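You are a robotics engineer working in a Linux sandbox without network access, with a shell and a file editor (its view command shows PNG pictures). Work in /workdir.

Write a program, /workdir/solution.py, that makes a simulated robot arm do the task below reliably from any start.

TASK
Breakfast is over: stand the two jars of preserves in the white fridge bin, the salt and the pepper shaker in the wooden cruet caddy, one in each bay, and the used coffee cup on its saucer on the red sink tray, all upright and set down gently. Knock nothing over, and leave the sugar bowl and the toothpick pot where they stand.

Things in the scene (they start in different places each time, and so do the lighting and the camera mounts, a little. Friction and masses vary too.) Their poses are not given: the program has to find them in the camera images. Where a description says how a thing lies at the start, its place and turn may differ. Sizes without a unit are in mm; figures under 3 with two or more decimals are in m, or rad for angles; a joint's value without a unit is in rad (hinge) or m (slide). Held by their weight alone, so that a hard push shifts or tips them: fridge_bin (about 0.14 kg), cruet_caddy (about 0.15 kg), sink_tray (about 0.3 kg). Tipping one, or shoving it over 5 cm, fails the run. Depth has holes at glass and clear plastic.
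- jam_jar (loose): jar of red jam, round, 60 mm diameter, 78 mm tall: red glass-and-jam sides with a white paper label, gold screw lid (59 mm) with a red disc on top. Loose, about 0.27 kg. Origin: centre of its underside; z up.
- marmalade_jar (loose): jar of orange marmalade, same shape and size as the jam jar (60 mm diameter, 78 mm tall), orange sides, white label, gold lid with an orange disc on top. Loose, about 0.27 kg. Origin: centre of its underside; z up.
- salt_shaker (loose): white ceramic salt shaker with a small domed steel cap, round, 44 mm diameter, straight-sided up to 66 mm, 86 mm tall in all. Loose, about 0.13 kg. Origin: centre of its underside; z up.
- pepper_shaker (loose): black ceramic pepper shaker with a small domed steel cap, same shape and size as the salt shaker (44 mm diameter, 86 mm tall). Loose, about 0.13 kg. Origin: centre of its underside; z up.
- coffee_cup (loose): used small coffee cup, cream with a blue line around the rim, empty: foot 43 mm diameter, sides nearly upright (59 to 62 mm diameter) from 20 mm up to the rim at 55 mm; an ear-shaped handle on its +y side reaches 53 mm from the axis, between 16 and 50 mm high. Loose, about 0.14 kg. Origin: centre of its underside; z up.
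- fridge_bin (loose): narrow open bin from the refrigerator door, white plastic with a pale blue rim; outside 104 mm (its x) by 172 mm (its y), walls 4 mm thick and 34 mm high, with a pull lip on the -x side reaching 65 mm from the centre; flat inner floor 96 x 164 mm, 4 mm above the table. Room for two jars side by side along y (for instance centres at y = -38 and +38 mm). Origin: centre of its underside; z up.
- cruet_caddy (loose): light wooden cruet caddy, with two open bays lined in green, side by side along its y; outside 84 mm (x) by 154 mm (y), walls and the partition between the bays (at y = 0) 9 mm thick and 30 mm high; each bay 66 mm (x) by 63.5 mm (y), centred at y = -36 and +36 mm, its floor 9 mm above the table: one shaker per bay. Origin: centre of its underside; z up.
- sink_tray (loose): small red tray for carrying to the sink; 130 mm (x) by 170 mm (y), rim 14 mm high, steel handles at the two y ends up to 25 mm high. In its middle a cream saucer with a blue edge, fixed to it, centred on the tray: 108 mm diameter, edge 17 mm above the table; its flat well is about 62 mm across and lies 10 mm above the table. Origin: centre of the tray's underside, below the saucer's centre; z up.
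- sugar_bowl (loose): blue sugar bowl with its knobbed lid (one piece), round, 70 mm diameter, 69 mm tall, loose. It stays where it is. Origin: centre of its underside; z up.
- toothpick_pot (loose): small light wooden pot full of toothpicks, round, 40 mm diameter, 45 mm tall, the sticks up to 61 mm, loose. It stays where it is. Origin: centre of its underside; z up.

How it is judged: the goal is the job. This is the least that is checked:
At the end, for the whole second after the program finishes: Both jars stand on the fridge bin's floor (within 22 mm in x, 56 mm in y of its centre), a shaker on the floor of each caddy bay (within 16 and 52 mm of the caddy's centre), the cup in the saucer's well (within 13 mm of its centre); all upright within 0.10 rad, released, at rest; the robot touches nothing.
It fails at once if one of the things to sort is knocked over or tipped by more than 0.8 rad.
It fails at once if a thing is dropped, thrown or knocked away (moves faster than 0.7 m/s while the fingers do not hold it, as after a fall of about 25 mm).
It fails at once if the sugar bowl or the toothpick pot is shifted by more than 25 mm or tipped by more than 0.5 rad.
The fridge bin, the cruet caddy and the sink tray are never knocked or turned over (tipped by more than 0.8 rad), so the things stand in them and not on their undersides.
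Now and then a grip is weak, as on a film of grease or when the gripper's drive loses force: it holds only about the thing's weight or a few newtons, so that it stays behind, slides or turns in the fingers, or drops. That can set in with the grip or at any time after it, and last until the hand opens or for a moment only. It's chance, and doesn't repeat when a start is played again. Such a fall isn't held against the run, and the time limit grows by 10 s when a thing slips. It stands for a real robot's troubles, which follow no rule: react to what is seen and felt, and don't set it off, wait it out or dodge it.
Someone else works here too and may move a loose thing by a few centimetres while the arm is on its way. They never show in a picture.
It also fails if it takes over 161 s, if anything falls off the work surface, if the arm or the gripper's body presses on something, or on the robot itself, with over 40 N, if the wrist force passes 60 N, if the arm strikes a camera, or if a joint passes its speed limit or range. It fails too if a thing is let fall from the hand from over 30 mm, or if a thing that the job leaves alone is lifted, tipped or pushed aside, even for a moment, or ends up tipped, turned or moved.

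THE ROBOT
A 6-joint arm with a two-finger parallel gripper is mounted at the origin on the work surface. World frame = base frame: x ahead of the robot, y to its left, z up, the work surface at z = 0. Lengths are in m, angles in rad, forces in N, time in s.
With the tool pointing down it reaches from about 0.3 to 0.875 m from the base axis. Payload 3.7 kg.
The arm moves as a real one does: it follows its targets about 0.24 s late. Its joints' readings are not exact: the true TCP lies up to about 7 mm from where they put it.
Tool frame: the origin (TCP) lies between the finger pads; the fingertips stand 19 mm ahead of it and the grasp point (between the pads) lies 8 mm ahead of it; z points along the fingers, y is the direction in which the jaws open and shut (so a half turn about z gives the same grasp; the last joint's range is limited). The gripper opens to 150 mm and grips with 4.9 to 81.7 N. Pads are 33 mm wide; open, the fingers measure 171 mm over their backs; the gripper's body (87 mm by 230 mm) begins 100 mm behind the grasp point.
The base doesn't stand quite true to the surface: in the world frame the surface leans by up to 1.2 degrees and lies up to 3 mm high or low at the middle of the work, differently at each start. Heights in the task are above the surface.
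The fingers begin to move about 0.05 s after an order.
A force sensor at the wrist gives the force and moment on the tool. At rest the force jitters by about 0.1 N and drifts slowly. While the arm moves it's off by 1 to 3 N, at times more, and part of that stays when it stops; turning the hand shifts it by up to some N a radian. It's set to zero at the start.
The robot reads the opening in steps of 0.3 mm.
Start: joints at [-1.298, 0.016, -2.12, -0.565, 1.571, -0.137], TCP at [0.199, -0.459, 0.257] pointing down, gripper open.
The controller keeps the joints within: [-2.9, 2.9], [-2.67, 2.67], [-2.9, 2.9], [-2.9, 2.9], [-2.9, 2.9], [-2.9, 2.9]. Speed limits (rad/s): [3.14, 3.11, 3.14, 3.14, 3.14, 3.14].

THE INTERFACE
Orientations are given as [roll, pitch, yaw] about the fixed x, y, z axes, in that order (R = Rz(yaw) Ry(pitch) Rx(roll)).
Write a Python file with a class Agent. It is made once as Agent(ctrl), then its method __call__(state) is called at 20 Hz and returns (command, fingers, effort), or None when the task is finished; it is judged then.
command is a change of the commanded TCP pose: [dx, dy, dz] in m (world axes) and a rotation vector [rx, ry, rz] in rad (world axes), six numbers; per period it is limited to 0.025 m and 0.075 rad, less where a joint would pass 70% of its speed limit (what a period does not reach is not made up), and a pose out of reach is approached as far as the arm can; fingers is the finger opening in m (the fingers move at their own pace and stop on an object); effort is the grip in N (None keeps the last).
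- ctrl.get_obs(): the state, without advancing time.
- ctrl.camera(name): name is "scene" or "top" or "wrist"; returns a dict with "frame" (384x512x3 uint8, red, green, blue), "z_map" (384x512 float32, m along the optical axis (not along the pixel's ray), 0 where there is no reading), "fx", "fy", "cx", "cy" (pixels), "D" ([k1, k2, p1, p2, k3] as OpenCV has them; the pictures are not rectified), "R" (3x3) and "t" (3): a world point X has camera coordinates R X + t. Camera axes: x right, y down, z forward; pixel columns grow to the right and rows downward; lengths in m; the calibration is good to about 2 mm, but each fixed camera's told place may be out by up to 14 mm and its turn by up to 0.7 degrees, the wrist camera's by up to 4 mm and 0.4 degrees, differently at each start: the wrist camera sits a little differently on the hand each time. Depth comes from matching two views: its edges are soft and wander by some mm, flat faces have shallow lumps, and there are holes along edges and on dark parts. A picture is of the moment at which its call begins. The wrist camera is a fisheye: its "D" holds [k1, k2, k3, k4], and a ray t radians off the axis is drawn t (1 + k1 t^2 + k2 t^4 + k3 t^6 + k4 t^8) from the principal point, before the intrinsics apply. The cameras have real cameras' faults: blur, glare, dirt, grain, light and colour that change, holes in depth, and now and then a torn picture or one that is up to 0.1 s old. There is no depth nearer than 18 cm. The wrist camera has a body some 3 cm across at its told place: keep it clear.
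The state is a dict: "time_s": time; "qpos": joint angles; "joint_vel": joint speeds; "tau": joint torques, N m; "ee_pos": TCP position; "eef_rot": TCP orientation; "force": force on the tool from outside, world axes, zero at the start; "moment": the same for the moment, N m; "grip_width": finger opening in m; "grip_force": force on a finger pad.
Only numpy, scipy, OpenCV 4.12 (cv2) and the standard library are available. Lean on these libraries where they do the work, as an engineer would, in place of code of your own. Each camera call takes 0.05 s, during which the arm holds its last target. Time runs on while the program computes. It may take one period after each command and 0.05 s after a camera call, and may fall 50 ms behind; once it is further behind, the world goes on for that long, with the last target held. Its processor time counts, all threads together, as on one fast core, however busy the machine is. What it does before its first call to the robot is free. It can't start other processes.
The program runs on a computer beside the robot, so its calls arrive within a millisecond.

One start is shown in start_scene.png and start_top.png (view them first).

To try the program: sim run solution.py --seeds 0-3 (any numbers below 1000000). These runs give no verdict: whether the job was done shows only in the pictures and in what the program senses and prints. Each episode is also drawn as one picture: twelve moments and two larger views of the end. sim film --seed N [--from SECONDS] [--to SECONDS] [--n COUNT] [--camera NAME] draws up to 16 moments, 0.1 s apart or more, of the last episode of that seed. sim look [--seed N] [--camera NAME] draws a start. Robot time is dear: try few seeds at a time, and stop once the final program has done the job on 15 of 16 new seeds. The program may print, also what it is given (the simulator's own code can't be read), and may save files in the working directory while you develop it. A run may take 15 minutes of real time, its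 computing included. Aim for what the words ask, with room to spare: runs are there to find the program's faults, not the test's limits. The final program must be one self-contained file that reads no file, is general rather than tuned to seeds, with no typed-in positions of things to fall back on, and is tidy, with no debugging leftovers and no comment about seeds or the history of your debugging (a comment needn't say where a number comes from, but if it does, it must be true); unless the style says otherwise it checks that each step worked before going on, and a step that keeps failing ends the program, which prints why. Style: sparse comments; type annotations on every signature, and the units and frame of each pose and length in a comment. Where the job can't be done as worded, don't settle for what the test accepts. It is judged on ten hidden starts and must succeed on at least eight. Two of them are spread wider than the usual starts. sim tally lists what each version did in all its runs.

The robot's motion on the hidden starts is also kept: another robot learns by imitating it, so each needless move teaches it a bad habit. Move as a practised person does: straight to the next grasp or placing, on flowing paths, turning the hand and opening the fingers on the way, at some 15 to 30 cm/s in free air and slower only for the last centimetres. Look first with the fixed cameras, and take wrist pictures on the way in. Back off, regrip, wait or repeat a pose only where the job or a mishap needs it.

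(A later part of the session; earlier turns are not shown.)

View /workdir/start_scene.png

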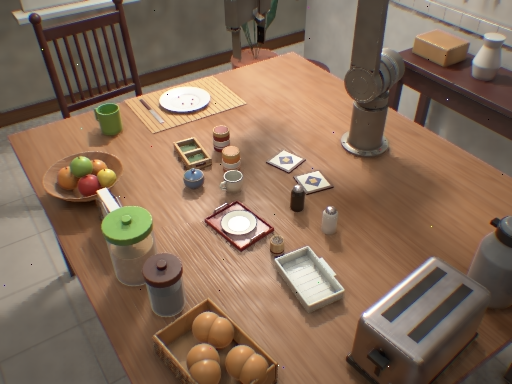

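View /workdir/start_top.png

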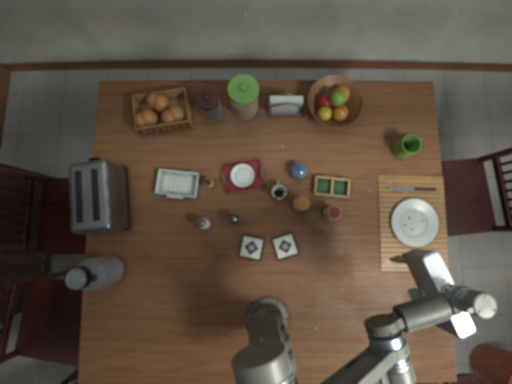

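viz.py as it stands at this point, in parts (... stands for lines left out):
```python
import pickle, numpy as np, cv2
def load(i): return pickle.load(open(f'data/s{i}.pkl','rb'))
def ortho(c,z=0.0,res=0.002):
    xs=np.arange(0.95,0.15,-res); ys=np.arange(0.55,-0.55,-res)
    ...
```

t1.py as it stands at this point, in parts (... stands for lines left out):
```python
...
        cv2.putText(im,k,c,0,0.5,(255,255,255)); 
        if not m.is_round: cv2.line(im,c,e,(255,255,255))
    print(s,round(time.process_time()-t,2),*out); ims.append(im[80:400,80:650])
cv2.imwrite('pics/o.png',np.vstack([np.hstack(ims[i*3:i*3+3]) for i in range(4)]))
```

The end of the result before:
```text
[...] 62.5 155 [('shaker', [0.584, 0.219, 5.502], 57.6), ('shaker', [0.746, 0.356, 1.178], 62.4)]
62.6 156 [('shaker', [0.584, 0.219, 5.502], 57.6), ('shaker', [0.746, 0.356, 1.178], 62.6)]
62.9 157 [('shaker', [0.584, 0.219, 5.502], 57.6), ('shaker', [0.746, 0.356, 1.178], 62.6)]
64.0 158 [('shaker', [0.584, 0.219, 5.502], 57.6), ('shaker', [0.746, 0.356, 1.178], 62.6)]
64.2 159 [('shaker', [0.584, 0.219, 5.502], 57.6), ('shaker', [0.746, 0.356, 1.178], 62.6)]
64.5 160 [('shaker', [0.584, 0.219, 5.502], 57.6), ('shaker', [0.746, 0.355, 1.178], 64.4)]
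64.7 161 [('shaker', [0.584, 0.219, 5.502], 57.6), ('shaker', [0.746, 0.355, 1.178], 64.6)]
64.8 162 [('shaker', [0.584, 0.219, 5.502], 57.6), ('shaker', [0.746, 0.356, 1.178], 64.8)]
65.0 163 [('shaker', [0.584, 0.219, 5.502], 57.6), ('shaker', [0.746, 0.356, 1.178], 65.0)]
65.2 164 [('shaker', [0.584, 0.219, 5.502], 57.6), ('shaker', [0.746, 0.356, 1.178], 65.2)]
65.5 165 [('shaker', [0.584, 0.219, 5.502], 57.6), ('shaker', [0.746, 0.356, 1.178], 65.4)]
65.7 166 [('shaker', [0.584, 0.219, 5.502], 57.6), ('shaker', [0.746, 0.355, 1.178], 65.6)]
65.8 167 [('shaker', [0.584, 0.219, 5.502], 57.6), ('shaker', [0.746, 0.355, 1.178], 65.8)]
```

```bash
cd /workdir; python3 - <<'E'
s=open('part1.py').read()
def rep(a,b,n=1):
    global s
    assert s.count(a)>=1,a
    s=s.replace(a,b)
rep('''def sharp_pixels(depth: Array) -> Array:
    """Pixels with a reading that is not smeared across a step in depth."""''','''def sharp_pixels(depth: Array, step: float) -> Array:
    """Pixels with a reading that is not smeared down a drop in depth of over `step` (m)."""''')
rep("depth - nearest < 0.006","depth - nearest < step")
rep('''def overhead_map(pictures: list[Picture]) -> tuple[HeightMap, Array]:
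    """The height map and the table's plane from several pictures of the top camera."""''','''def survey_map(pictures: list[Picture], step: float) -> tuple[HeightMap, Array]:
    """The height map, without the arm, and the table's plane from several pictures of a fixed camera."""''')
rep("np.float32((readings > 0) & ~arm)","np.float32(sharp_pixels(depth, step) & ~arm)")
rep("the top camera does not show","a fixed camera does not show")
open('part1.py','w').write(s)
s=open('part2.py').read()
rep('sharp_pixels(picture["z_map"])','sharp_pixels(picture["z_map"], 0.006)')
rep("def survey(self, pictures: list[Picture]) -> None:","def survey(self, pictures: list[Picture], step: float) -> None:")
rep("overhead_map(pictures)","survey_map(pictures, step)")
open('part2.py','w').write(s)
E
sh mk.sh; cat > t6.py <<'E'
from solution import *
import solution, pickle, glob, os
from lg import *
from v3 import col
sc=Scene(); ims=[]
for i in range(12):
    d=pickle.load(open(f'data/s{i}.pkl','rb'))
    sc.things=[]; sc.survey(d['top'],1.0); T=sc.things; cl=sc.clutter
    near=cl[(cl[:,0]<0.8)&(abs(cl[:,1])<0.52)]
    o=[]
    for step in (0.012,0.018):
        sc.things=[]; sc.survey(d['scene'],step)
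        e=[min(np.linalg.norm(t.pose[:2]-u.pose[:2]) for u in T if u.kind==t.kind) for t in sc.things]
        o+= [sc.missing(),[t.shape for t,x in zip(sc.things,e) if x>0.05 or t.lying],round(max(e),3)]
    print(i,len(T),'ghosts',len(near),near[:,2].max(initial=0).round(3),*o)
    if i<4: ims.append(col(np.nan_to_num(survey_map(d['scene'],0.012)[0].heights,nan=-1)))
cv2.imwrite('pics/o.png',cv2.resize(np.vstack([np.hstack(ims[:2]),np.hstack(ims[2:])]),None,fx=2,fy=2))
for d in ('r561961','r394145','r663385','r937698','r711990','r728472','r356496','r298727'):
    L=log(d); o=[]
    for j,(a,b) in enumerate(zip(L,L[1:])):
        if a['hold'] and not b['hold']:
            k=np.argmin([np.linalg.norm(t[1][:2]-b['st']['ee_pos'][:2])+(t[0]!=a['hold'][0]) for t in b['things']])
            ts=sorted({round(r['things'][k][2]-b['now'],2) for r in L[j+1:j+40]}); o.append((a['hold'][0],[t for t in ts if t>0][:2],len(ts)-1))
    print(d,o)
E
python3 t6.py
```

```text
0 10 ghosts 0 0.0 ['bowl', 'jar'] ['shaker', 'shaker'] 0.333 [] [] 0.03
1 10 ghosts 0 0.0 ['shaker', 'shaker', 'cup'] [] 0.027 ['shaker', 'shaker'] ['lying cup'] 0.027
2 10 ghosts 0 0.0 ['bowl', 'jar'] ['shaker', 'shaker'] 0.421 ['cup'] [] 0.023
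3 10 ghosts 1 0.034 ['jar', 'shaker'] ['shaker'] 0.338 [] [] 0.01
4 10 ghosts 0 0.0 ['shaker', 'shaker'] [] 0.011 ['shaker', 'shaker', 'cup'] [] 0.011
5 10 ghosts 0 0.0 ['jar', 'bin'] ['shaker'] 0.145 ['shaker'] [] 0.021
6 10 ghosts 0 0.0 ['shaker', 'shaker', 'cup', 'pot'] [] 0.021 ['cup'] [] 0.022
7 10 ghosts 0 0.0 ['shaker', 'shaker', 'cup'] [] 0.028 ['shaker', 'cup'] [] 0.028
8 10 ghosts 0 0.0 ['shaker', 'shaker'] [] 0.008 ['shaker', 'cup'] ['lying shaker'] 0.139
9 10 ghosts 0 0.0 ['shaker', 'shaker', 'pot'] [] 0.03 ['shaker', 'cup'] [] 0.03
10 10 ghosts 0 0.0 ['bowl', 'jar', 'bin'] ['shaker', 'lying shaker'] 0.119 [] [] 0.023
11 10 ghosts 4 0.065 ['shaker', 'shaker'] [] 0.019 ['shaker', 'shaker'] [] 0.018
r561961 [('jar', [0.2, 0.4], 10), ('shaker', [0.6, 0.8], 5), ('cup', [0.2, 0.4], 10), ('shaker', [0.6, 0.8], 5), ('jar', [0.2, 0.4], 4)]
r394145 [('shaker', [0.6, 0.8], 9), ('shaker', [0.6, 0.8], 5), ('cup', [0.2, 0.4], 8), ('jar', [0.2, 0.4], 10), ('jar', [0.2, 0.4], 4)]
r663385 [('shaker', [0.6, 0.8], 5), ('cup', [0.2, 0.4], 5), ('shaker', [0.6, 0.8], 6), ('jar', [0.2, 0.4], 10), ('jar', [0.2, 0.4], 4)]
r937698 [('shaker', [0.2, 0.4], 6), ('shaker', [0.6, 0.8], 9), ('cup', [0.2, 0.4], 8), ('jar', [0.2, 0.4], 4), ('shaker', [0.6, 0.8], 8), ('jar', [0.2, 0.4], 4)]
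r711990 [('shaker', [0.6, 0.8], 8), ('shaker', [0.6, 0.8], 6), ('cup', [0.2, 0.4], 9), ('jar', [0.2, 0.4], 8), ('jar', [0.2, 0.4], 5)]
r728472 [('jar', [0.2, 0.4], 11), ('jar', [0.2, 0.4], 8), ('cup', [0.2, 0.4], 12), ('shaker', [0.6, 0.8], 6), ('shaker', [0.6, 0.8], 2)]
r356496 [('jar', [0.2, 0.4], 7), ('shaker', [0.6, 0.8], 6), ('shaker', [0.6, 0.8], 6), ('cup', [0.2, 0.4], 6), ('jar', [0.2, 0.4], 4)]
r298727 [('jar', [0.2, 0.4], 11), ('shaker', [0.6, 0.8], 6), ('cup', [0.2, 0.4], 6), ('cup', [0.2, 0.4], 5), ('jar', [0.2, 0.4], 6), ('jar', [0.2, 0.4], 9), ('shaker', [0.6, 0.8], 2)]
```

```bash
cd /workdir; python3 - <<'E'
s=open('part1.py').read()
def rep(a,b,n=1):
    global s
    assert s.count(a)>=1,a
    s=s.replace(a,b)
rep('''def sharp_pixels(depth: Array, step: float) -> Array:
    """Pixels with a reading that is not smeared down a drop in depth of over `step` (m)."""''','''def sharp_pixels(depth: Array) -> Array:
    """Pixels with a reading that is not smeared down a step in depth."""''')
rep("depth - nearest < step","depth - nearest < 0.006")
rep('''def survey_map(pictures: list[Picture], step: float) -> tuple[HeightMap, Array]:
    """The height map, without the arm, and the table's plane from several pictures of a fixed camera."""''','''def overhead_map(pictures: list[Picture]) -> tuple[HeightMap, Array]:
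    """The height map, without the arm, and the table's plane from several pictures of the top camera."""''')
rep("np.float32(sharp_pixels(depth, step) & ~arm)","np.float32((readings > 0) & ~arm)")
rep("a fixed camera does not show","the top camera does not show")
rep('''def out_of_reach(places: Array) -> Array:
''','''def out_of_reach(places: Array) -> Array:
    """An infinite penalty for each world x, y (m) at which a thing would be of no concern to the arm."""
''')
rep("NEAR_ENOUGH = 0.12  # a failing grip is still carried to a holder this near (m)","NEAR_ENOUGH = 0.08  # a thing in a failing grip is still carried to a place this near (m)")
open('part1.py','w').write(s)
s=open('part2.py').read()
rep('sharp_pixels(picture["z_map"], 0.006)','sharp_pixels(picture["z_map"])')
rep("def survey(self, pictures: list[Picture], step: float) -> None:","def survey(self, pictures: list[Picture]) -> None:")
rep("survey_map(pictures, step)","overhead_map(pictures)")
rep("return np.where(barred, np.inf, 0.5 * distance)","return np.where(barred, np.inf, 0.5 * distance) + out_of_reach(places)")
rep("elif here.misfit > 0.3 and here.seen > 0.6:","elif here.misfit > 2 * MISFIT_LIMIT[thing.shape] and here.seen > 0.6:")
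rep('''    lying: bool = False
''','''    checked: bool = False  # seen in that place since it was let go
    lying: bool = False
''')
rep('''                    thing.slot = slot

''','''                    thing.slot = slot
            thing.checked = thing.slot is not None

''')
rep("self.lost, self.slot = True, None","self.lost, self.slot, self.checked = True, None, False")
rep('''        self.survey()
        mishaps''','''        self.survey()
        mishaps''')
rep('''            if self.now > TIME_LIMIT:
                raise Failure("out of time")
''','')
rep('''            holder = scene.find(JOBS[hold.thing.kind].holder)
            if holder is None or (hold.weak and np.linalg.norm(holder.pose[:2] - self.target[:2]) > NEAR_ENOUGH):
                return hold.thing.kind, self.set_aside()
            return hold.thing.kind, self.look_for(holder) if holder.lost else self.put_away()
''','''            kind = hold.thing.kind
            holder = scene.find(JOBS[kind].holder)
            if holder is None:
                return kind, self.require(JOBS[kind].holder)
            if hold.weak and np.linalg.norm(scene.slot_place(kind, hold.slot) - self.target[:2]) > NEAR_ENOUGH:
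                return kind, self.set_aside()
            return kind, self.look_for(holder) if holder.lost else self.put_away()
''')
rep('''self.survey_from_home(missing[0])
''','''self.require(missing[0])
''')
rep('''            return "hand", self.withdraw()
        return None
''','''            return "hand", self.withdraw()
        for thing in scene.things:
            if thing.kind in JOBS and not thing.checked:
                thing.lose()
                return thing.kind, self.look_for(thing)
        return None
''')
rep('''        self.scene.survey([self.ctrl.camera("top") for _ in range(3)])
        self.state''','''        """Looks with the top camera, a second time and for longer if something is missing."""
        for count in (3, 6):
            if self.scene.missing():
                self.scene.survey([self.ctrl.camera("top") for _ in range(count)])
        self.state''')
a=s.index("        if self.hold is None:\n            yield from self.survey_from_home"); b=s.index("    def glide(")
s=s[:a]+'''        yield from self.search_from_above(thing.kind)

    def search_from_above(self, kind: str) -> Script:
        """Surveys for a missing thing, if need be again with the arm back at its start."""
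        self.survey()
        if kind in self.scene.missing():
            goal = Goal(self.home[:2], self.home[2], self.home[3], self.opening)
            yield from self.travel(lambda _: goal)
            yield from self.pause(0.3)
            self.survey()

    def require(self, kind: str) -> Script:
        yield from self.rise(VIEW_HEIGHT)
        yield from self.search_from_above(kind)
        if kind in self.scene.missing():
            raise Failure(f"a {kind} is nowhere to be seen, standing or lying flat")

'''+s[b:]
rep('''        yield from self.rise(LEAVE_HEIGHT)
        yield from self.pause(0.3)
''','''        yield from self.rise(LEAVE_HEIGHT + 0.01)
        deadline = self.now + 1.0
        yield from self.pause(0.25)
        while self.now < deadline and not all(thing.checked for thing in self.scene.things if thing.kind in JOBS):
            yield from self.step(np.zeros(4))
''')
rep('''        joint_step = abs(joints(self.target + move, self.pitch + lean) - joints(self.target, self.pitch)).max()
        share = min(1.0, JOINT_STEP / (joint_step + 1e-9))
''','''        q = joints(self.target + move, self.pitch + lean)
        share = min(1.0, JOINT_STEP / (abs(q - joints(self.target, self.pitch)).max() + 1e-9))
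        if abs(q).max() > JOINT_LIMIT or q[2] > -0.25:
            share = 0.0
''')
rep('''        dt = float(np.clip(self.now - self.commanded_at''','''        if self.now > TIME_LIMIT:
            raise Failure("out of time")
        dt = float(np.clip(self.now - self.commanded_at''')
rep("if hold.slide > 0.005 and hold.underside < hold.thing.floor + 0.004:","if 0.005 < hold.slide < 0.02 and hold.underside < hold.thing.floor + 0.004:")
rep('''        yield from self.rise(LEAVE_HEIGHT, stop=False)
        yield from self.glide(self.target, VIEW_HEIGHT, 0.0)''','''        yield from self.glide(self.target, max(self.height, LEAVE_HEIGHT + 0.02), self.pitch)
        yield from self.glide(self.target, VIEW_HEIGHT, 0.0)''')
rep('''            if free > 0:
                self.opening = goal.opening
''','''            if free > 0 and abs(goal.opening - self.opening) > 0.003:
                self.opening = goal.opening
''')
rep('''        self.commanded_at = self.looked_at = 0.0
''','''        self.commanded_at = self.looked_at = 0.0  # s
''')
open('part2.py','w').write(s)
s=open('part1.py').read()
rep("BASE_BERTH =","JOINT_LIMIT = 2.88  # rad\nBASE_BERTH =")
open('part1.py','w').write(s)
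E
sh mk.sh; cat solution.py | sed -n '250,$p' | head -330
```

```bash
cd /workdir; sed -n '580,$p' solution.py; wc -l solution.py; awk 'length>120{print FILENAME": "FNR": "length}' solution.py
```

```text
    mass = float((layers[:, 0] ** 2).sum()) + 1e-9
    return Fit(pose, float((error ** 2).sum()) / mass, mass * view.cell ** 2 / model.mass)


def pixel_rays(picture: Picture, fisheye: bool) -> Array:
    """Each pixel's ray in the camera frame, scaled to unit depth."""
    rows, columns = picture["z_map"].shape
    pixels = np.dstack(np.meshgrid(np.arange(columns, dtype=float), np.arange(rows, dtype=float))).reshape(-1, 1, 2)
    matrix = np.array([[picture["fx"], 0, picture["cx"]], [0, picture["fy"], picture["cy"]], [0, 0, 1]])
    undistort = cv2.fisheye.undistortPoints if fisheye else cv2.undistortPoints
    flat = undistort(pixels, matrix, np.asarray(picture["D"], float)).reshape(rows, columns, 2)
    return np.dstack([flat, np.ones((rows, columns))]).astype(np.float32)


def to_world(picture: Picture, points: Array) -> Array:
    return (points - np.float32(picture["t"])) @ np.float32(picture["R"])


def sharp_pixels(depth: Array) -> Array:
    """Pixels with a reading that is not smeared down a step in depth."""
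    valid, kernel = depth > 0, np.ones((3, 3), np.uint8)
    nearest = cv2.erode(np.where(valid, depth, np.float32(np.inf)), kernel)
    return valid & (depth - nearest < 0.006)


def fit_table(points: Array, plane: Array, bands: tuple[float, ...]) -> Array | None:
    """The table as z = a x + b y + c (world, m), fitted to the points within ever narrower bands (m) of it."""
    sample = points[::max(1, len(points) // 4000)].astype(float)
    design = np.c_[sample[:, :2], np.ones(len(sample))]
    for band in bands:
        flat = abs(design @ plane - sample[:, 2]) < band
        if flat.sum() < 400:
            return None
        plane = np.linalg.lstsq(design[flat], sample[flat, 2], rcond=None)[0]
    return plane


def above(points: Array, plane: Array) -> Array:
    """World points (m) with z replaced by the height above the plane."""
    levelled = points.copy()
    levelled[:, 2] -= points[:, :2] @ np.float32(plane[:2]) + np.float32(plane[2])
    return levelled


def overhead_map(pictures: list[Picture]) -> tuple[HeightMap, Array]:
    """The height map, without the arm, and the table's plane from several pictures of the top camera."""
    depths = np.stack([picture["z_map"] for picture in pictures])
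    readings = (depths > 0).sum(0)
    depth = (depths.sum(0) / np.maximum(readings, 1)).astype(np.float32)
    points = to_world(pictures[0], pixel_rays(pictures[0], False) * depth[..., None])
    tall, _ = ndimage.label(ndimage.binary_dilation((readings > 0) & (points[..., 2] > 0.12), iterations=2))
    arm = np.isin(tall, np.unique(tall[(readings > 0) & (points[..., 2] > 0.38)]))
    valid = cv2.resize(np.float32((readings > 0) & ~arm), None, fx=2, fy=2) > 0.99
    points = cv2.resize(points, None, fx=2, fy=2)[valid]
    points = points[(points[:, 0] > MAP_ORIGIN[0]) & (abs(points[:, 1]) < -MAP_ORIGIN[1])]
    plane = fit_table(points, np.zeros(3), (0.04, 0.015, 0.008, 0.005, 0.005))
    if plane is None:
        raise Failure("the top camera does not show the table")
    return HeightMap.of(above(points, plane), COARSE), plane


def out_of_reach(places: Array) -> Array:
    """An infinite penalty for each world x, y (m) at which a thing would be of no concern to the arm."""
    distance = np.hypot(places[..., 0], places[..., 1])
    return np.where((distance < 0.26) | (distance > 0.90), np.inf, 0.0)


@dataclass(eq=False)
class Thing:
    kind: str
    pose: Array  # planar pose
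    floor: float = 0.0  # height of what it stands on (m)
    slot: float | None = None  # its place in the holder (y, m) once it is put away
    checked: bool = False  # seen in that place since it was let go
    lying: bool = False
    lost: bool = False  # the pose is only a guess
    doubts: int = 0  # pictures in a row that show its place without it
    seen_at: float = -np.inf  # time of the last wrist camera fix (s)
    fixes: deque[Array] = field(default_factory=lambda: deque(maxlen=3))

    @property
    def shape(self) -> str:
        return f"lying {self.kind}" if self.lying else self.kind

    @property
    def steady(self) -> bool:
        """Whether the last two fixes agree."""
        return len(self.fixes) > 1 and np.linalg.norm((self.fixes[-1] - self.fixes[-2])[:2]) < 0.005

    def lose(self) -> None:
        self.lost, self.slot, self.checked = True, None, False
        self.fixes.clear()


@dataclass
class Hold:
    thing: Thing
    slot: float  # where it is bound (y in its holder, m)
    offset: Array  # the thing's axis at TCP level, hand frame x and y (m)
    grasp: float  # TCP above the thing's underside at the grip (m)
    width: float  # finger opening at the grip (m)
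    yaw: float  # the thing's yaw less the hand's (rad)
    slide: float = 0.0  # how far it has sunk in the fingers since (m)
    tilt: float = 0.0  # its turn about the jaw axis (rad)
    misses: int = 0  # pictures in a row without it
    underside: float = 0.0  # height of its underside in the last picture (m)
    weak: bool = False
    felt_at: Array = field(default_factory=lambda: np.zeros(2))  # world x, y (m) where the fingers last felt it

    @property
    def hang(self) -> float:
        """TCP above the thing's lowest point (m)."""
        lean = max(abs(self.tilt) - 0.06, 0.0)
        return (self.grasp + self.slide) * np.cos(lean) + self.width / 2 * np.sin(lean)

    @property
    def foot(self) -> Array:
        """Centre of the thing's underside, hand frame x and y (m)."""
        lean = self.tilt - np.clip(self.tilt, -0.06, 0.06)
        return self.offset + [(self.grasp + self.slide) * np.sin(lean), 0.0]


class WristCamera:
    """Turns wrist pictures into points; the mount's error is measured on the open fingers."""

    def __init__(self, picture: Picture, state: dict[str, Any]) -> None:
        self.rays = pixel_rays(picture, True)
        tool = Rotation.from_euler("xyz", state["eef_rot"]).as_matrix() * [1, -1, -1]
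        self.axes = np.float32(picture["R"] @ tool)
        self.place = np.float32((-picture["t"] @ picture["R"] - state["ee_pos"]) @ tool)
        self.bias = np.zeros(3, np.float32)
        points = self.points(picture)[1]
        points = points[(abs(points[:, 2]) < 0.012) & (abs(points[:, 0]) < 0.03)]
        pads = [points[(abs(points[:, 0]) < 0.008) & (side * points[:, 1] > 0), 1] for side in (-1, 1)]
        if min(map(len, pads)) > 30:
            y = np.mean([np.median(pad) for pad in pads])
            edge = points[abs(abs(points[:, 1] - y) - state["grip_width"] / 2 - 0.0055) < 0.0025, 0]
            x = np.median(edge) - FINGER_EDGE if len(edge) > 30 else 0.0
            self.bias = self.axes @ np.float32(np.clip([x, y, 0], -0.005, 0.005))

    def points(self, picture: Picture) -> tuple[Array, Array]:
        """The picture's points (m) in the world frame and in the hand frame."""
        pixels = np.flatnonzero(sharp_pixels(picture["z_map"]))
        points = self.rays.reshape(-1, 3).take(pixels, 0) * picture["z_map"].take(pixels)[:, None] - self.bias
        return to_world(picture, points), points @ self.axes + self.place


class Scene:
    """What is known of the table and the things on it."""

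    def __init__(self) -> None:
        self.far = {shape: Model(shape, 3.5) for shape in MISFIT_LIMIT}
        self.near = {shape: Model(shape, 1.4) for shape in MISFIT_LIMIT}
        self.outlines = {kind: outline_tree(kind) for kind in JOBS}
        self.things: list[Thing] = []
        self.clutter = np.zeros((0, 3))  # [world x, world y, height] of everything else that is tall (m)
        self.table = np.zeros(3)
        self.planes: deque[Array] = deque(maxlen=3)
        self.shift = np.zeros(2)  # from where the top camera puts things to where the wrist camera does (m)
        self.shifts: list[Array] = []

    def ground(self, place: Array) -> float:
        """World z (m) of the table at world x, y (m)."""
        return float(self.table[:2] @ place[:2] + self.table[2])

    def find(self, kind: str) -> Thing | None:
        return next((thing for thing in self.things if thing.kind == kind), None)

    def missing(self) -> list[str]:
        kinds = list(INVENTORY)
        for thing in self.things:
            kinds.remove(thing.kind)
        return kinds

    def survey(self, pictures: list[Picture]) -> None:
        """Finds the things not yet known in pictures of the top camera."""
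        view, plane = overhead_map(pictures)
        view.origin = view.origin + self.shift
        if not self.planes:
            self.table = plane
        for thing in self.things:
            view.erase(self.far[thing.shape], thing.pose)
        for lying in (False, True):
            for thing in [Thing(kind, np.zeros(3), lying=lying) for kind in self.missing() if kind in JOBS or not lying]:
                model = self.far[thing.shape]
                turns = [0] if model.is_round else list(range(0, TURNS, 2))
                fit = refine(model, view, search(model, view, turns, out_of_reach))
                if fit.misfit < MISFIT_LIMIT[thing.shape] and fit.seen > 0.5:
                    thing.pose = fit.pose
                    self.things.append(thing)
                    view.erase(model, fit.pose)
        tall = ndimage.binary_opening(view.heights > 0.025, np.ones((2, 2)))
        tall[::2] = tall[:, ::2] = False
        self.clutter = np.c_[view.places()[tall], view.heights[tall]]

    def track(self, points: Array, things: list[Thing], now: float) -> None:
        """Updates the table and the things from the wrist camera's world points (m)."""
        plane = fit_table(points, self.table, (0.025, 0.008, 0.003, 0.002, 0.0015))
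        if plane is None:
            return
        self.planes.append(plane)
        middle = np.median(points[::200], 0)
        self.table = sorted(self.planes, key=lambda p: p[:2] @ middle[:2] + p[2])[len(self.planes) // 2]
        points = above(points, plane)
        view = HeightMap.of(points[points[:, 2] < 0.11], FINE)
        for thing in things:
            self.follow(thing, view, things, now)
        for thing in things:
            if thing.kind in JOBS and thing.seen_at == now and thing.steady:
                self.review(thing, now)

    def follow(self, thing: Thing, view: HeightMap, standing: list[Thing], now: float) -> None:
        """Fits a thing where it was, and searches round about if it does not fit there."""
        model = self.near[thing.shape]
        search_range = LOST_RANGE if thing.lost else SEARCH_RANGE
        patch = view.around(thing.pose, model.reach + search_range)
        if np.isfinite(patch.heights).sum() < 300:
            return
        others = []
        if thing.kind in HOLDERS:
            least_seen = 0.4 if thing.lost else 0.12
            contents = cv2.dilate(np.uint8(patch.heights > model.top + 0.008), np.ones((7, 7), np.uint8))
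            patch.heights[contents > 0] = np.nan
        else:
            least_seen = 0.6 if thing.lost or thing.lying else 0.5
            patch.heights = np.maximum(patch.heights - thing.floor, 0)
            others = [t.pose[:2] for t in standing if t is not thing and t.kind not in HOLDERS and not t.lost]

        def penalty(places: Array) -> Array:
            distance = np.linalg.norm(places - thing.pose[:2], axis=-1)
            barred = distance > search_range
            for other in others:
                barred |= np.linalg.norm(places - other, axis=-1) < 0.035
            return np.where(barred, np.inf, 0.5 * distance) + out_of_reach(places)

        here = refine(model, patch, thing.pose)
        fits = [(here, thing.shape)]
        if here.misfit > 0.6 * MISFIT_LIMIT[thing.shape] or here.seen < least_seen or thing.lost or not thing.fixes:
            nearest = round(thing.pose[2] / (2 * np.pi) * TURNS)
            for shape in [thing.kind, f"lying {thing.kind}"] if thing.lost and thing.kind in JOBS else [thing.shape]:
                model = self.near[shape]
                spread = [0] if model.is_round else range(-3, 4) if shape in HOLDERS else range(-21, 25, 3)
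                turns = [nearest + k for k in sorted(spread, key=abs)]
                fits.append((refine(model, patch, search(model, patch.coarse(), turns, penalty)), shape))
        fits = [(fit, shape) for fit, shape in fits
                if fit.misfit < MISFIT_LIMIT[shape] and fit.seen > least_seen and np.isfinite(penalty(fit.pose[:2]))]
        if fits:
            fit, shape = max(fits, key=lambda item: item[0].score + 0.02 * (item[0] is here))
            if shape != thing.shape or abs(wrap(fit.pose[2] - thing.pose[2])) > 0.6:
                thing.lying = shape != thing.kind
                thing.fixes.clear()
            self.accept(thing, fit.pose, now)
        elif here.misfit > 2 * MISFIT_LIMIT[thing.shape] and here.seen > 0.6:
            thing.doubts += 1
            thing.fixes.clear()
            if thing.doubts > 2:
                thing.lose()

    def accept(self, thing: Thing, pose: Array, now: float) -> None:
        """Takes the median of the latest fixes, so that one late or torn picture does no harm."""
        if thing.seen_at == -np.inf:
            self.shifts.append(self.shift + pose[:2] - thing.pose[:2])
            change = np.median(self.shifts[-3:], 0) - self.shift
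            self.shift = self.shift + change
            self.clutter[:, :2] += change
            for other in self.things:
                if other.seen_at == -np.inf:
                    other.pose = other.pose + np.r_[change, 0]
        if now - thing.seen_at > 1.5:
            thing.fixes.clear()
        thing.fixes.append(np.r_[pose[:2], thing.pose[2] + wrap(pose[2] - thing.pose[2])])
        thing.pose, thing.seen_at, thing.doubts = np.median(thing.fixes, 0), now, 0
        thing.lost &= not thing.steady

    def review(self, thing: Thing, now: float) -> None:
        """Works out what a freshly seen thing stands on, and whether it is in its place."""
        thing.floor = self.floor_at(thing.pose)
        job = JOBS[thing.kind]
        holder = self.find(job.holder)
        if holder and holder.steady and now - holder.seen_at < 2.0 and not thing.lying:
            thing.slot = None
            for slot in self.free_slots(thing.kind):
                if (abs((thing.pose[:2] - holder.pose[:2]) @ turn(holder.pose[2]) - [0, slot]) < job.play).all():
                    thing.slot = slot
            thing.checked = thing.slot is not None

    def floor_at(self, place: Array) -> float:
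        """Height (m) at which a thing stands at world x, y (m): a holder's floor or the table."""
        for job in JOBS.values():
            holder = self.find(job.holder)
            if holder and shape_height(job.holder, *((place[:2] - holder.pose[:2]) @ turn(holder.pose[2]))) > 0:
                return job.floor
        return 0.0

    def free_spot(self, near: Array, radius: float, without: Thing) -> Array:
        """World x, y (m) of the nearest spot with `radius` (m) of free table round it."""
        spots = near[:2] + np.mgrid[-25:26, -25:26].reshape(2, -1).T * 0.01
        room = cKDTree(self.obstacles(without)[:, :2]).query(spots, distance_upper_bound=radius)[0]
        cost = np.linalg.norm(spots - near[:2], axis=1) + 20 * np.maximum(radius - room, 0)
        return spots[np.argmin(cost + (abs(np.hypot(*spots.T) - 0.57) > 0.25))]

    def obstacles(self, without: Thing | None) -> Array:
        """Points [world x, world y, height] (m) on top of everything but the given thing."""
        clouds = [self.clutter]
        for thing in self.things:
            if thing is not without:
                body = self.near[thing.shape].body
                clouds.append(np.c_[body[:, :2] @ turn(thing.pose[2]).T + thing.pose[:2], body[:, 2] + thing.floor])
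        return np.concatenate(clouds)

    def slot_place(self, kind: str, slot: float) -> Array:
        """World x, y (m) of a place in the holder for this kind of thing."""
        holder = self.find(JOBS[kind].holder)
        return holder.pose[:2] + turn(holder.pose[2]) @ [0.0, slot]

    def free_slots(self, kind: str) -> list[float]:
        taken = [thing.slot for thing in self.things if thing.kind == kind]
        return [slot for slot in JOBS[kind].slots if slot not in taken]

    def next_job(self, start: Array) -> tuple[Thing, float] | None:
        """The first thing and slot of the shortest round that starts at world x, y (m)."""
        todo = [t for t in self.things
                if t.kind in JOBS and t.slot is None and not t.lying and self.find(JOBS[t.kind].holder)]
        if not todo:
            return None
        kinds = sorted({thing.kind for thing in todo})
        best, first = np.inf, None
        for dealt in itertools.product(*(itertools.permutations(self.free_slots(kind)) for kind in kinds)):
            slots = dict(zip(kinds, map(list, dealt)))
            jobs = [(thing, slots[thing.kind].pop()) for thing in todo]
```

```text
            picks = np.array([thing.pose[:2] for thing in todo])
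            places = np.array([self.slot_place(thing.kind, slot) for thing, slot in jobs])
            orders = np.array(list(itertools.permutations(range(len(jobs)))))
            lengths = (np.linalg.norm(picks[orders[:, 0]] - start[:2], axis=1)
                       + np.linalg.norm(picks[orders[:, 1:]] - places[orders[:, :-1]], axis=2).sum(1)
                       + np.linalg.norm(places - picks, axis=1).sum())
            if lengths.min() < best:
                best, first = lengths.min(), jobs[orders[lengths.argmin(), 0]]
        return first

    def measure_hold(self, hold: Hold, points: Array) -> None:
        """Fits the held thing's outline to the wrist camera's points in the hand frame (m)."""
        kind = hold.thing.kind
        on_fingers = (abs(points[:, 1]) > hold.width / 2 - 0.004) & (abs(points[:, 0]) < 0.022)
        between = np.hypot(points[:, 0], points[:, 1]) < hold.width / 2 + 0.008
        points = points[between & ~on_fingers]
        hold.misses = 0 if len(points) > 40 else hold.misses + 1
        if hold.misses:
            return
        points = points[::len(points) // 150 + 1].astype(float)

        def errors(p: Array) -> Array:
            x, z = ((points[:, [0, 2]] - [p[0], 0]) @ turn(p[3])).T
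            off = self.outlines[kind].query(np.c_[np.hypot(x, points[:, 1] - p[1]), z + hold.grasp + p[2]])[0]
            return np.r_[off, 0.1 * p[2], 0.01 * p[3]]

        guess = np.r_[hold.offset, hold.slide, hold.tilt]
        fit = optimize.least_squares(errors, guess, loss="soft_l1", f_scale=0.001, x_scale=[1, 1, 1, 30], max_nfev=12)
        hold.offset, hold.slide, hold.tilt = fit.x[:2], float(fit.x[2]), float(fit.x[3])


def outline_tree(kind: str) -> cKDTree:
    """Dense (radius, height) points (m) along the cross-section of a round thing."""
    corners = np.array(PROFILES[kind] + SIDES[kind][1::-1])
    return cKDTree(np.concatenate([np.linspace(a, b, 200) for a, b in zip(corners, corners[1:])]))


def hand_room(obstacles: Array, place: Array, height: float, width: float, yaws: Array) -> Array:
    """For each yaw, the sideways room (m) round the fingers and the gripper's body with the TCP at
    world x, y `place` and `height` (m) and the fingers `width` (m) apart."""
    room = np.full(len(yaws), 0.05)
    for half_x, half_y, drop in ((PAD_HALF, width / 2 + FINGER_THICKNESS, TIP + 0.006), (*PALM_HALF, 0.015 - PALM_RISE)):
        offsets = obstacles[obstacles[:, 2] > height - drop, :2] - place[:2]
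        offsets = offsets[np.hypot(*offsets.T) < half_y + 0.06]
        if len(offsets):
            x = abs(offsets @ [np.cos(yaws), np.sin(yaws)]) - half_x
            y = abs(offsets @ [-np.sin(yaws), np.cos(yaws)]) - half_y
            gaps = np.hypot(np.maximum(x, 0), np.maximum(y, 0)) + np.minimum(np.maximum(x, y), 0)
            room = np.minimum(room, gaps.min(0))
    return room


def attitude(yaw: float, pitch: float) -> Rotation:
    """The hand frame's turn in the world; a positive pitch leans the wrist towards the camera's side."""
    return Rotation.from_euler("ZY", [yaw, pitch])


def joints(pose: Array, pitch: float) -> Array:
    """Joint angles (rad) for a hand pose and lean; the arm is stretched or folded fully where it cannot reach."""
    ahead, _, back = attitude(pose[3], pitch).as_matrix().T
    wrist = pose[:3] + TOOL * back
    base = np.arctan2(wrist[1], wrist[0]) - np.arcsin(SIDESTEP / np.hypot(*wrist[:2]))
    outward, sideways = np.array([np.cos(base), np.sin(base), 0]), np.array([-np.sin(base), np.cos(base), 0])
    link = np.cross(sideways, back)
    link /= np.linalg.norm(link)
    out, up = (wrist - WRIST * link) @ outward, wrist[2] - WRIST * link[2] - SHOULDER
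    bend = np.arccos(np.clip((out ** 2 + up ** 2 - UPPER_ARM ** 2 - FOREARM ** 2) / (2 * UPPER_ARM * FOREARM), -1, 1))
    shoulder = np.arctan2(out, up) - np.arctan2(FOREARM * np.sin(bend), UPPER_ARM + FOREARM * np.cos(bend))
    return np.array([base, shoulder, -bend, np.arctan2(link @ outward, link[2]) - shoulder - bend,
                     np.arccos(back @ sideways), np.arctan2(ahead @ np.cross(link, back), ahead @ link)])


def is_comfortable(pose: Array, pitch: float) -> bool:
    """Whether the arm takes a hand pose and lean without folding onto itself or stretching."""
    q = joints(pose, pitch)
    return -2.72 < q[2] < -0.4 and abs(q[3]) < 2.0 and 0.5 < q[4] < 2.64 and abs(q[5]) < MAX_TWIST + 0.2


def leaning_hand_fits(obstacles: Array, tcp: Array, yaw: float, pitch: float, width: float, margin: float) -> bool:
    """Whether the hand, with its TCP at [world x, world y, height] (m) and its fingers `width` (m) apart,
    is within the arm's reach and keeps `margin` (m) from the obstacles."""
    if not all(is_comfortable(np.r_[tcp[:2], z, yaw], pitch) for z in (tcp[2], VIEW_HEIGHT)):
        return False
    frame = attitude(yaw, pitch)
    points = frame.apply(np.concatenate([obstacles, obstacles * [1, 1, 0.6]]) - tcp, inverse=True)
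    fingers = ((0, 0, (PALM_RISE - TIP) / 2), (PAD_HALF, width / 2 + FINGER_THICKNESS, (PALM_RISE + TIP) / 2))
    return not any((abs(points - centre) - half < margin).all(1).any() for centre, half in [fingers, *HAND_BOXES])


def leaning_spot(obstacles: Array, start: Array, start_pitch: float, height: float, pitch: float,
                 width: float) -> Array | None:
    """The planar pose over free table, nearest the hand pose `start`, that the hand can get to and come down
    at with this lean, to a TCP `height` (m) and with its fingers `width` (m) apart."""
    spots = np.mgrid[0.34:0.76:0.04, -0.4:0.41:0.04].reshape(2, -1).T
    spots = spots[cKDTree(obstacles[:, :2]).query(spots)[0] > 0.075]
    poses = [np.r_[spot, VIEW_HEIGHT, yaw] for spot in spots for yaw in YAWS[::3]]
    poses.sort(key=lambda pose: np.hypot(*(pose[:2] - start[:2])) + 0.15 * abs(pose[3] - start[3]))
    for pose in poses:
        way = np.linspace(np.r_[start, start_pitch], np.r_[pose, pitch], 5)[1:]
        if (leaning_hand_fits(obstacles, np.r_[pose[:2], height], pose[3], pitch, width, 0.02)
                and all(is_comfortable(point[:4], point[4]) for point in way)):
            return pose[[0, 1, 3]]
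    return None


@dataclass
class Righting:
    """How to grip a lying thing and put it down; hand poses with heights for z, leans in rad."""

    grip: Array
    grip_pitch: float
    opening: float  # m
    release: Array
    release_pitch: float


def plan_righting(obstacles: Array, thing: Thing, heading: float, yaw: float) -> Righting | None:
    """Stands up a thing whose top points along `heading` (rad) with the hand turned to `yaw` (rad).
    Where the hand cannot lean, it only lays the thing where it can."""
    radius, length = np.max(SIDES[thing.kind], 0)
    side, height = np.sign(np.cos(heading - yaw)), radius + 0.010
    for lean, gap, along in itertools.product((0.52, 0.35, 0.0), (0.024, 0.012, 0.006), (0.008, 0.0, -0.008)):
        grip = np.r_[thing.pose[:2] + turn(heading) @ [along, 0.0], thing.floor + height, yaw]
        if leaning_hand_fits(obstacles, grip[:3], yaw, side * lean, 2 * radius + gap, gap / 4):
            end_height, pitch = (length / 2 + along, side * (lean - 1.5)) if lean else (height, side * 0.52)
            spot = leaning_spot(obstacles, np.r_[grip[:2], VIEW_HEIGHT, yaw], side * lean, end_height, pitch, 0.1)
            if spot is not None:
                return Righting(grip, side * lean, 2 * radius + gap, np.insert(spot, 2, end_height), pitch if lean else 0.0)
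    return None


def lid_is_ahead(picture: Picture, jar: Thing, ground: float) -> bool:
    """Whether a lying jar's lid, which is yellower than its glass, is at the +x end of its frame.
    `ground` is the table's world z (m)."""
    matrix = np.array([[picture["fx"], 0, picture["cx"]], [0, picture["fy"], picture["cy"]], [0, 0, 1]])
    yellowness = []
    for end in (1, -1):
        patch = np.mgrid[0.030:0.0361:0.002, -0.016:0.0161:0.002].reshape(2, -1).T * end
        heights = shape_height(jar.shape, *patch.T) + jar.floor + ground
        points = np.c_[patch @ turn(jar.pose[2]).T + jar.pose[:2], heights]
        pixels = cv2.fisheye.projectPoints(points[None], cv2.Rodrigues(picture["R"])[0], picture["t"], matrix, picture["D"])[0]
        red, green, blue = cv2.remap(picture["frame"], np.float32(pixels), None, cv2.INTER_LINEAR)[0].T.astype(float)
        yellowness.append((green - blue).sum() / max((red - blue).sum(), 1.0))
    return yellowness[0] > yellowness[1]


def stance_cost(room: Array, place: Array) -> Array:
    """Cost of each of YAWS at world x, y (m): little room, or a wrist turned too far."""
    twist = abs(YAWS - np.arctan2(place[1], place[0]))
    return (np.maximum(0.028 - room, 0) / 0.009) ** 2 + 0.2 * np.maximum(twist - 1.2, 0) + 1e3 * (twist > MAX_TWIST)


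def turn_cost(angle: Array) -> Array:
    return 0.3 * abs(angle) + 0.15 * angle ** 2


def scan_path(obstacles: Array, parts: list[tuple[float, float]], start: Array, end: Array,
              height: float) -> tuple[float, float]:
    """For a straight move between world x, y (m) of discs (radius, drop below the TCP): the TCP height (m)
    that just clears everything, and how far (m) the hand can go at its present height (m)."""
    length = float(np.linalg.norm(end - start))
    heading = (end - start) / length if length > 1e-6 else np.array([1.0, 0.0])
    along, across = ((obstacles[:, :2] - start) @ turn(np.arctan2(heading[1], heading[0]))).T
    needed = max(drop for _, drop in parts) + 0.010
    free = np.inf if height > needed + 0.008 else 0.0
    margin = np.where((along > 0) & (along < length), SIDE_MARGIN, END_MARGIN)
    for radius, drop in parts:
        half_chord = np.sqrt(np.maximum((radius + margin) ** 2 - across ** 2, 0))
        met = (half_chord > 0) & (along + half_chord > 0) & (along - half_chord < length)
        if met.any():
            needed = max(needed, obstacles[met, 2].max() + drop)
            blocking = met & (obstacles[:, 2] + drop + 0.008 > height)
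            free = min(free, np.maximum(along - half_chord, 0)[blocking].min(initial=np.inf))
    return needed, free


def round_base(start: Array, end: Array) -> Array:
    """The world x, y (m) to head for on the way from start to end: the end, unless the base is in the way."""
    way = end - start
    share = -(start @ way) / (way @ way + 1e-12)
    nearest = start + share * way
    berth = min(BASE_BERTH, np.linalg.norm(start), np.linalg.norm(end))
    if 0 < share < 1 and np.linalg.norm(nearest) < berth - 0.002:
        return nearest * berth / np.linalg.norm(nearest)
    return end


def within_reach(place: Array) -> Array:
    """The nearest world x, y (m) that the arm reaches with ease."""
    distance = np.linalg.norm(place)
    return place * np.clip(distance, BASE_BERTH, 0.82) / distance


def braking_speed(distance: float, top: float) -> float:
    """The speed (m/s) from which to come smoothly to rest within a distance (m)."""
    return min(top, np.sqrt(1.1 * distance), 6.5 * distance)


@dataclass
class Goal:
    place: Array  # world x, y of the TCP (m)
    height: float  # of the TCP (m)
    yaw: float
    opening: float  # m
    thing: Thing | None = None  # what must be in sight before the hand goes down


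class Mishap(Exception):
    """A step did not go as planned; the message says how."""


Script = Generator[Command, None, None]


class Agent:
    def __init__(self, ctrl: Any) -> None:
        self.ctrl = ctrl
        self.scene = Scene()
        self.state: dict[str, Any] = {}
        self.camera: WristCamera | None = None
        self.target = np.zeros(4)  # the commanded hand pose
        self.home = np.zeros(4)  # the hand pose at the start
        self.pitch = 0.0  # the commanded lean of the hand (rad)
        self.velocity = np.zeros(4)
        self.forces: deque[float] = deque([0.0], maxlen=9)  # the latest upward forces on the hand (N)
        self.opening, self.effort = 0.15, GRIP_FORCE
        self.hold: Hold | None = None
        self.postponed: list[Thing] = []  # lying things to try again once the table is clearer
        self.commanded_at = self.looked_at = 0.0  # s
        self.script = self.run()

    def __call__(self, state: dict[str, Any]) -> Command | None:
        self.state = state
        try:
            return next(self.script, None)
        except Failure as failure:
            print(f"Stopping: {failure}.")
            return None

    @property
    def now(self) -> float:
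        return self.state["time_s"]

    @property
    def hand(self) -> Array:
        """The measured hand pose."""
        return np.r_[self.state["ee_pos"], self.target[3] + wrap(self.state["eef_rot"][2] - self.target[3])]

    @property
    def height(self) -> float:
        """The measured height of the TCP (m)."""
        return self.hand[2] - self.scene.ground(self.hand)

    def run(self) -> Script:
        self.target = np.r_[self.state["ee_pos"], self.state["eef_rot"][2]]
        self.home = self.target.copy()
        self.camera = WristCamera(self.ctrl.camera("wrist"), self.state)
        self.survey()
        mishaps: Counter[str] = Counter()
        while (task := self.next_task()) is not None:
            subject, script = task
            try:
                yield from script
            except Mishap as mishap:
                print(f"{self.now:.1f} s, {subject}: {mishap}")
                mishaps[subject] += 1
                if mishaps[subject] > MAX_MISHAPS:
                    raise Failure(f"{subject}: too many mishaps, the last being that {mishap}") from mishap
        print(f"All five things are in their places after {self.now:.1f} s.")

    def next_task(self) -> tuple[str, Script] | None:
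        """What to do next and to which kind of thing; None when all is done."""
        scene, hold = self.scene, self.hold
        if hold:
            kind = hold.thing.kind
            holder = scene.find(JOBS[kind].holder)
            if holder is None:
                return kind, self.require(JOBS[kind].holder)
            if hold.weak and np.linalg.norm(scene.slot_place(kind, hold.slot) - self.target[:2]) > NEAR_ENOUGH:
                return kind, self.set_aside()
            return kind, self.look_for(holder) if holder.lost else self.put_away()
        if abs(self.pitch) > 0.005:
            return "hand", self.straighten()
        for thing in scene.things:
            if thing.lost:
                return thing.kind, self.look_for(thing)
        job = scene.next_job(self.target)
        for thing in scene.things:
            if thing.lying and (job is None or thing not in self.postponed):
                return thing.kind, self.stand_up(thing)
        if job:
            return job[0].kind, self.pick(*job)
        if missing := [kind for kind in scene.missing() if kind in JOBS or kind in HOLDERS]:
            return missing[0], self.require(missing[0])
        if self.height < LEAVE_HEIGHT - 0.02:
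< truncated lines 296-397 >
...ESS, PAD_HALF), TIP), (np.hypot(*PALM_HALF), -PALM_RISE)]
        if self.hold:
            parts.append((self.scene.near[self.hold.thing.kind].radius + abs(self.hold.foot[0]), self.hold.hang))
        return parts

    def travel(self, plan: Callable[[bool], Goal]) -> Script:
        """Arches up, across and down to a goal that is planned anew after every picture.

        `plan` is told whether the hand is on the last, vertical part of the way."""
        descending, planned_at, waiting_since, deadline = False, None, self.now, self.now + 15.0
        while self.now < deadline:
            if planned_at != self.looked_at:
                goal, planned_at = plan(descending), self.looked_at
                obstacles = self.scene.obstacles(self.hold.thing if self.hold else None)
            via = round_base(self.target[:2], goal.place)
            offset, twist = via - self.target[:2], goal.yaw - self.target[3]
            distance = float(np.linalg.norm(goal.place - self.target[:2]))
            height = self.target[2] - self.scene.ground(self.target)
            aligned = max(distance, 0.06 * abs(twist)) < (0.011 if descending else 0.007)
            descending = aligned and self.may_descend(goal, descending)
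            if descending or not aligned:
                waiting_since = self.now
            elif goal.thing and self.now - waiting_since > 1.2:
                goal.thing.lose()
                raise Mishap(f"the {goal.thing.kind} is not to be seen where it was")
            if descending:
                free, gap = np.inf, goal.height - height
                if abs(gap) < 0.0015 and distance < 0.0015:
                    return
                if gap < 0 and self.push > 8.0:
                    if self.hold and self.height - goal.height < 0.007:
                        return
                    yield from self.back_off()
                climb = np.sign(gap) * min(braking_speed(abs(gap), 0.16), 0.012 + 4.5 * abs(gap))
            else:
                needed, free = scan_path(obstacles, self.hand_parts(), self.target[:2], via, height)
                if via is not goal.place:
                    needed = max(needed, scan_path(obstacles, self.hand_parts(), via, goal.place, height)[0])
                gap = max(needed + TOP_MARGIN, goal.height) + min(0.5 * distance, ARCH) - height
                climb = np.sign(gap) * braking_speed(abs(gap), 0.2)
                if gap < 0:
                    climb = max(climb, gap * SPEED / max(distance - 0.03, 0.03))
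            speed = braking_speed(min(distance, free), np.clip(distance * TURN_RATE / (abs(twist) + 1e-6), 0.15, SPEED))
            spin = np.clip(twist / max(0.18, (distance - 0.07) / SPEED), -1.4 * TURN_RATE, 1.4 * TURN_RATE)
            wanted = np.r_[offset / (np.linalg.norm(offset) + 1e-9) * speed, climb, spin if free > 0 else 0.0]
            wanted[:3] *= min(1.0, SPEED / (np.linalg.norm(wanted[:3]) + 1e-9))
            if free > 0 and abs(goal.opening - self.opening) > 0.003:
                self.opening = goal.opening
            if self.hold and self.state["grip_force"] < LEAST_GRIP:
                wanted = np.array([0.0, 0.0, 0.05, 0.0])  # do not follow a falling thing down
            yield from self.step(wanted)
        raise Mishap("the hand does not get there")

    def may_descend(self, goal: Goal, descending: bool) -> bool:
        """The hand goes down only with its fingers ready and on a thing that it has just seen at rest."""
        if goal.thing is None:
            return True
        if descending:
            return goal.thing.steady
        is_open = self.hold is not None or self.state["grip_width"] > goal.opening - 0.006
        return is_open and goal.thing.steady and self.now - goal.thing.seen_at < 0.8

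    def back_off(self) -> Script:
        self.velocity[:] = 0
        yield from self.rise(self.height + 0.05)
        yield from self.pause(0.4)
        raise Mishap("the hand struck something on the way down")

    def pick(self, thing: Thing, slot: float) -> Script:
        job, width = JOBS[thing.kind], 2 * PROFILES[thing.kind][-1][0]
        start_yaw, choice = self.target[3], None

        def plan(descending: bool) -> Goal:
            nonlocal choice
            if thing.slot is not None:
                raise Mishap("it is in its place after all")
            obstacles, height = self.scene.obstacles(thing), thing.floor + job.grasp
            room = hand_room(obstacles, thing.pose, height, width, YAWS)
            if not descending:
                there = self.scene.slot_place(thing.kind, slot)
                later = stance_cost(hand_room(obstacles, there, job.floor + job.grasp, width, YAWS), there)
                cost = stance_cost(room, thing.pose) + turn_cost(YAWS - start_yaw)
                cost += (later + turn_cost(YAWS[:, None] - YAWS)).min(1)
                if thing.kind == "cup":
                    handle_off = np.arcsin(abs(np.cos(YAWS - thing.pose[2])))
                    cost += (np.maximum(handle_off - 0.25, 0) / 0.2) ** 2 + 100 * (handle_off > 0.7)
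                if choice is None or cost.min() < cost[choice] - 0.5:
                    choice = int(cost.argmin())
            return Goal(thing.pose[:2], height, YAWS[choice], width + np.clip(room[choice], 0.012, 0.032), thing)

        yield from self.travel(plan)
        yield from self.take(thing, slot)

    def take(self, thing: Thing, slot: float) -> Script:
        """Grips the thing between the fingers and starts to lift it, straight up in case it stays behind."""
        yield from self.grip(thing, 2 * PROFILES[thing.kind][-1][0])
        offset = (thing.pose[:2] - self.hand[:2]) @ turn(self.hand[3]) * [1, 0]
        self.hold = Hold(thing, slot, offset, self.height - thing.floor, self.state["grip_width"],
                         thing.pose[2] - self.hand[3])
        yield from self.rise(self.height + 0.04, speed=0.14, stop=False)

    def grip(self, thing: Thing, width: float) -> Script:
        """Closes the fingers, once the arm has caught up, on a thing `width` (m) across."""
        opening, deadline = self.opening, self.now + 1.0
        while np.linalg.norm((self.hand - self.target)[:3]) > 0.007:
            if self.now > deadline:
                self.target = self.hand
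                yield from self.back_off()
            yield from self.step(np.zeros(4), look=False)
        self.opening, self.effort = 0.0, GRIP_FORCE
        widths, deadline = deque(maxlen=2), self.now + 1.0
        while self.now < deadline and (len(widths) < 2 or np.ptp(widths) > 0.0007 or widths[-1] > width + 0.006):
            yield from self.step(np.zeros(4), look=False)
            widths.append(self.state["grip_width"])
        if abs(widths[-1] - width) > 0.007:
            self.opening = opening
            thing.lose()
            yield from self.pause(0.4)
            raise Mishap("the fingers did not close on it")
        if self.state["grip_force"] < 0.6 * GRIP_FORCE:
            self.opening = opening
            yield from self.pause(0.3)
            raise Mishap("the grip is weak")

    def put_away(self) -> Script:
        hold = self.hold
        thing, job = hold.thing, JOBS[hold.thing.kind]
        yield from self.put_down(lambda: self.scene.slot_place(thing.kind, hold.slot), job.floor, self.scene.find(job.holder))
        thing.slot = hold.slot

    def set_aside(self) -> Script:
        """Stands a thing whose grip is failing on the nearest free spot and grips it anew."""
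        hold, thing = self.hold, self.hold.thing
        spot = self.target[:2] + 0.15 * self.velocity[:2]
        if np.linalg.norm(spot - thing.pose[:2]) > 0.015:
            spot = self.scene.free_spot(spot, self.scene.near[thing.kind].radius + 0.025, thing)
        for command in self.put_down(lambda: spot, self.scene.floor_at(spot), None):
            yield command
            if not hold.weak:
                return
        if abs(hold.tilt) < 0.1:
            goal = Goal(thing.pose[:2], thing.floor + JOBS[thing.kind].grasp, self.target[3], self.opening)
            yield from self.travel(lambda _: goal)
            yield from self.take(thing, hold.slot)

    def put_down(self, where: Callable[[], Array], floor: float, holder: Thing | None) -> Script:
        """Carries the held thing to world x, y `where()` (m), lowers it until it touches at about the height
        `floor` (m), and lets go."""
        hold, start_yaw, choice, room = self.hold, self.target[3], None, np.zeros(0)

        def plan(descending: bool) -> Goal:
            nonlocal choice, room
            there, height = where(), floor + hold.hang + 0.001
            room = hand_room(self.scene.obstacles(hold.thing), there, height, hold.width, YAWS)
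            cost = stance_cost(room, there) + turn_cost(YAWS - start_yaw)
            if choice is None or (not descending and cost.min() < cost[choice] - 0.5):
                choice = int(cost.argmin())
            return Goal(there - turn(YAWS[choice]) @ hold.foot, height, YAWS[choice], 0.0, holder)

        yield from self.travel(plan)
        yield from self.touch_down(floor + hold.hang, hold.weak)
        self.let_go(np.clip(room[choice], 0.008, 0.022))
        yield from self.await_opening(min(hold.width + 0.008, self.opening - 0.002))

    def touch_down(self, height: float, weak: bool) -> Script:
        """Creeps down until the held thing bears on something, expected with the TCP at `height` (m).
        A weak grip passes on too little force to go by, so there the height decides."""
        while self.push < 3.0 and not (weak and self.height < height - 0.001):
            if self.height < height - 0.015:
                yield from self.rise(height + 0.05)
                raise Mishap("it does not touch down")
            yield from self.step(np.array([0, 0, -0.009, 0]), look=False)

    def await_opening(self, width: float) -> Script:
        deadline = self.now + 1.5
        while self.state["grip_width"] < width:
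            if self.now > deadline:
                raise Failure("the fingers do not open")
            yield from self.step(np.zeros(4), look=False)

    def look_for(self, thing: Thing) -> Script:
        """Brings the wrist camera over where a lost thing should be; if it is not there, forgets it."""
        yaw, opening = self.target[3], self.opening
        spot = within_reach(thing.pose[:2] - turn(yaw) @ [0.11, 0.0])
        legs = (self.rise(LEAVE_HEIGHT), self.pause(0.4),
                self.travel(lambda _: Goal(spot, VIEW_HEIGHT, yaw, opening)), self.pause(1.0))
        for command in itertools.chain(*legs):
            yield command
            if not thing.lost:
                return
        self.scene.things.remove(thing)
        yield from self.search_from_above(thing.kind)

    def search_from_above(self, kind: str) -> Script:
        """Surveys for a missing thing, if need be again with the arm back at its start."""
        self.survey()
        if kind in self.scene.missing():
            goal = Goal(self.home[:2], self.home[2], self.home[3], self.opening)
            yield from self.travel(lambda _: goal)
            yield from self.pause(0.3)
            self.survey()

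    def require(self, kind: str) -> Script:
        yield from self.rise(VIEW_HEIGHT)
        yield from self.search_from_above(kind)
        if kind in self.scene.missing():
            raise Failure(f"a {kind} is nowhere to be seen, standing or lying flat")

    def glide(self, pose: Array, height: float, pitch: float, speed: float = 0.17) -> Script:
        """Moves straight to a hand pose's x, y and yaw at the TCP `height` (m) and lean `pitch` (rad).
        Ends early if the hand meets something on its way down."""
        goal = np.r_[pose[:2], self.scene.ground(pose) + height, pose[3], pitch]
        while True:
            error = goal - np.r_[self.target, self.pitch]
            distance = max(np.linalg.norm(error[:3]), 0.22 * np.linalg.norm(error[3:]))
            if distance < 0.0008 or (error[2] < -0.8 * distance and self.push > 8.0):
                return
            wanted = error * braking_speed(distance, speed) / distance
            yield from self.step(wanted[:4], look=False, pitch_rate=wanted[4])

    def straighten(self) -> Script:
        yield from self.glide(self.target, max(self.height, LEAVE_HEIGHT + 0.02), self.pitch)
        yield from self.glide(self.target, VIEW_HEIGHT, 0.0)

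    def stand_up(self, thing: Thing) -> Script:
        """Grips a fallen thing with the hand leaning towards its top, and leans the other way to stand it up."""
        azimuth = np.arctan2(thing.pose[1], thing.pose[0])
        yaw = azimuth + wrap(2 * (thing.pose[2] - azimuth)) / 2
        yield from self.travel(lambda _: Goal(thing.pose[:2], LEAVE_HEIGHT + 0.02, yaw, 0.12, thing))
        yield from self.pause(0.5)
        if not (thing.lying and thing.steady):
            raise Mishap("it does not lie still")
        heading = thing.pose[2]
        if thing.kind == "jar" and not lid_is_ahead(self.ctrl.camera("wrist"), thing, self.scene.ground(thing.pose)):
            heading += np.pi
        plan = plan_righting(self.scene.obstacles(thing), thing, heading, yaw + wrap(2 * (heading - yaw)) / 2)
        if plan is None:
            if thing in self.postponed:
                raise Failure(f"the {thing.kind} has fallen where the hand has no room to stand it up")
            self.postponed.append(thing)
            raise Mishap("there is no room to stand it up yet")
        self.opening, width = plan.opening, 2 * PROFILES[thing.kind][-1][0]
        yield from self.glide(plan.grip, LEAVE_HEIGHT, plan.grip_pitch)
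        yield from self.glide(plan.grip, plan.grip[2], plan.grip_pitch, speed=0.08)
        yield from self.grip(thing, width)
        thing.lose()
        for command in itertools.chain(self.glide(plan.grip, VIEW_HEIGHT - 0.02, plan.grip_pitch),
                                       self.glide(plan.release, VIEW_HEIGHT - 0.02, plan.release_pitch),
                                       self.glide(plan.release, plan.release[2] + 0.007, plan.release_pitch, 0.1)):
            if self.state["grip_width"] < 0.018:
                self.opening = 0.1
                raise Mishap("it slipped out of the fingers")
            thing.pose[:2] = self.hand[:2]
            yield command
        yield from self.touch_down(plan.release[2], weak=False)
        thing.lying, thing.floor, self.opening = plan.release_pitch == 0, 0.0, width + 0.03
        yield from self.await_opening(width + 0.025)

    def withdraw(self) -> Script:
        yield from self.rise(LEAVE_HEIGHT + 0.01)
        deadline = self.now + 1.0
        yield from self.pause(0.25)
        while self.now < deadline and not all(thing.checked for thing in self.scene.things if thing.kind in JOBS):
            yield from self.step(np.zeros(4))
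1239 solution.py
solution.py: 156: 122
solution.py: 433: 121
solution.py: 621: 121
solution.py: 707: 124
solution.py: 720: 127
solution.py: 1103: 126
```

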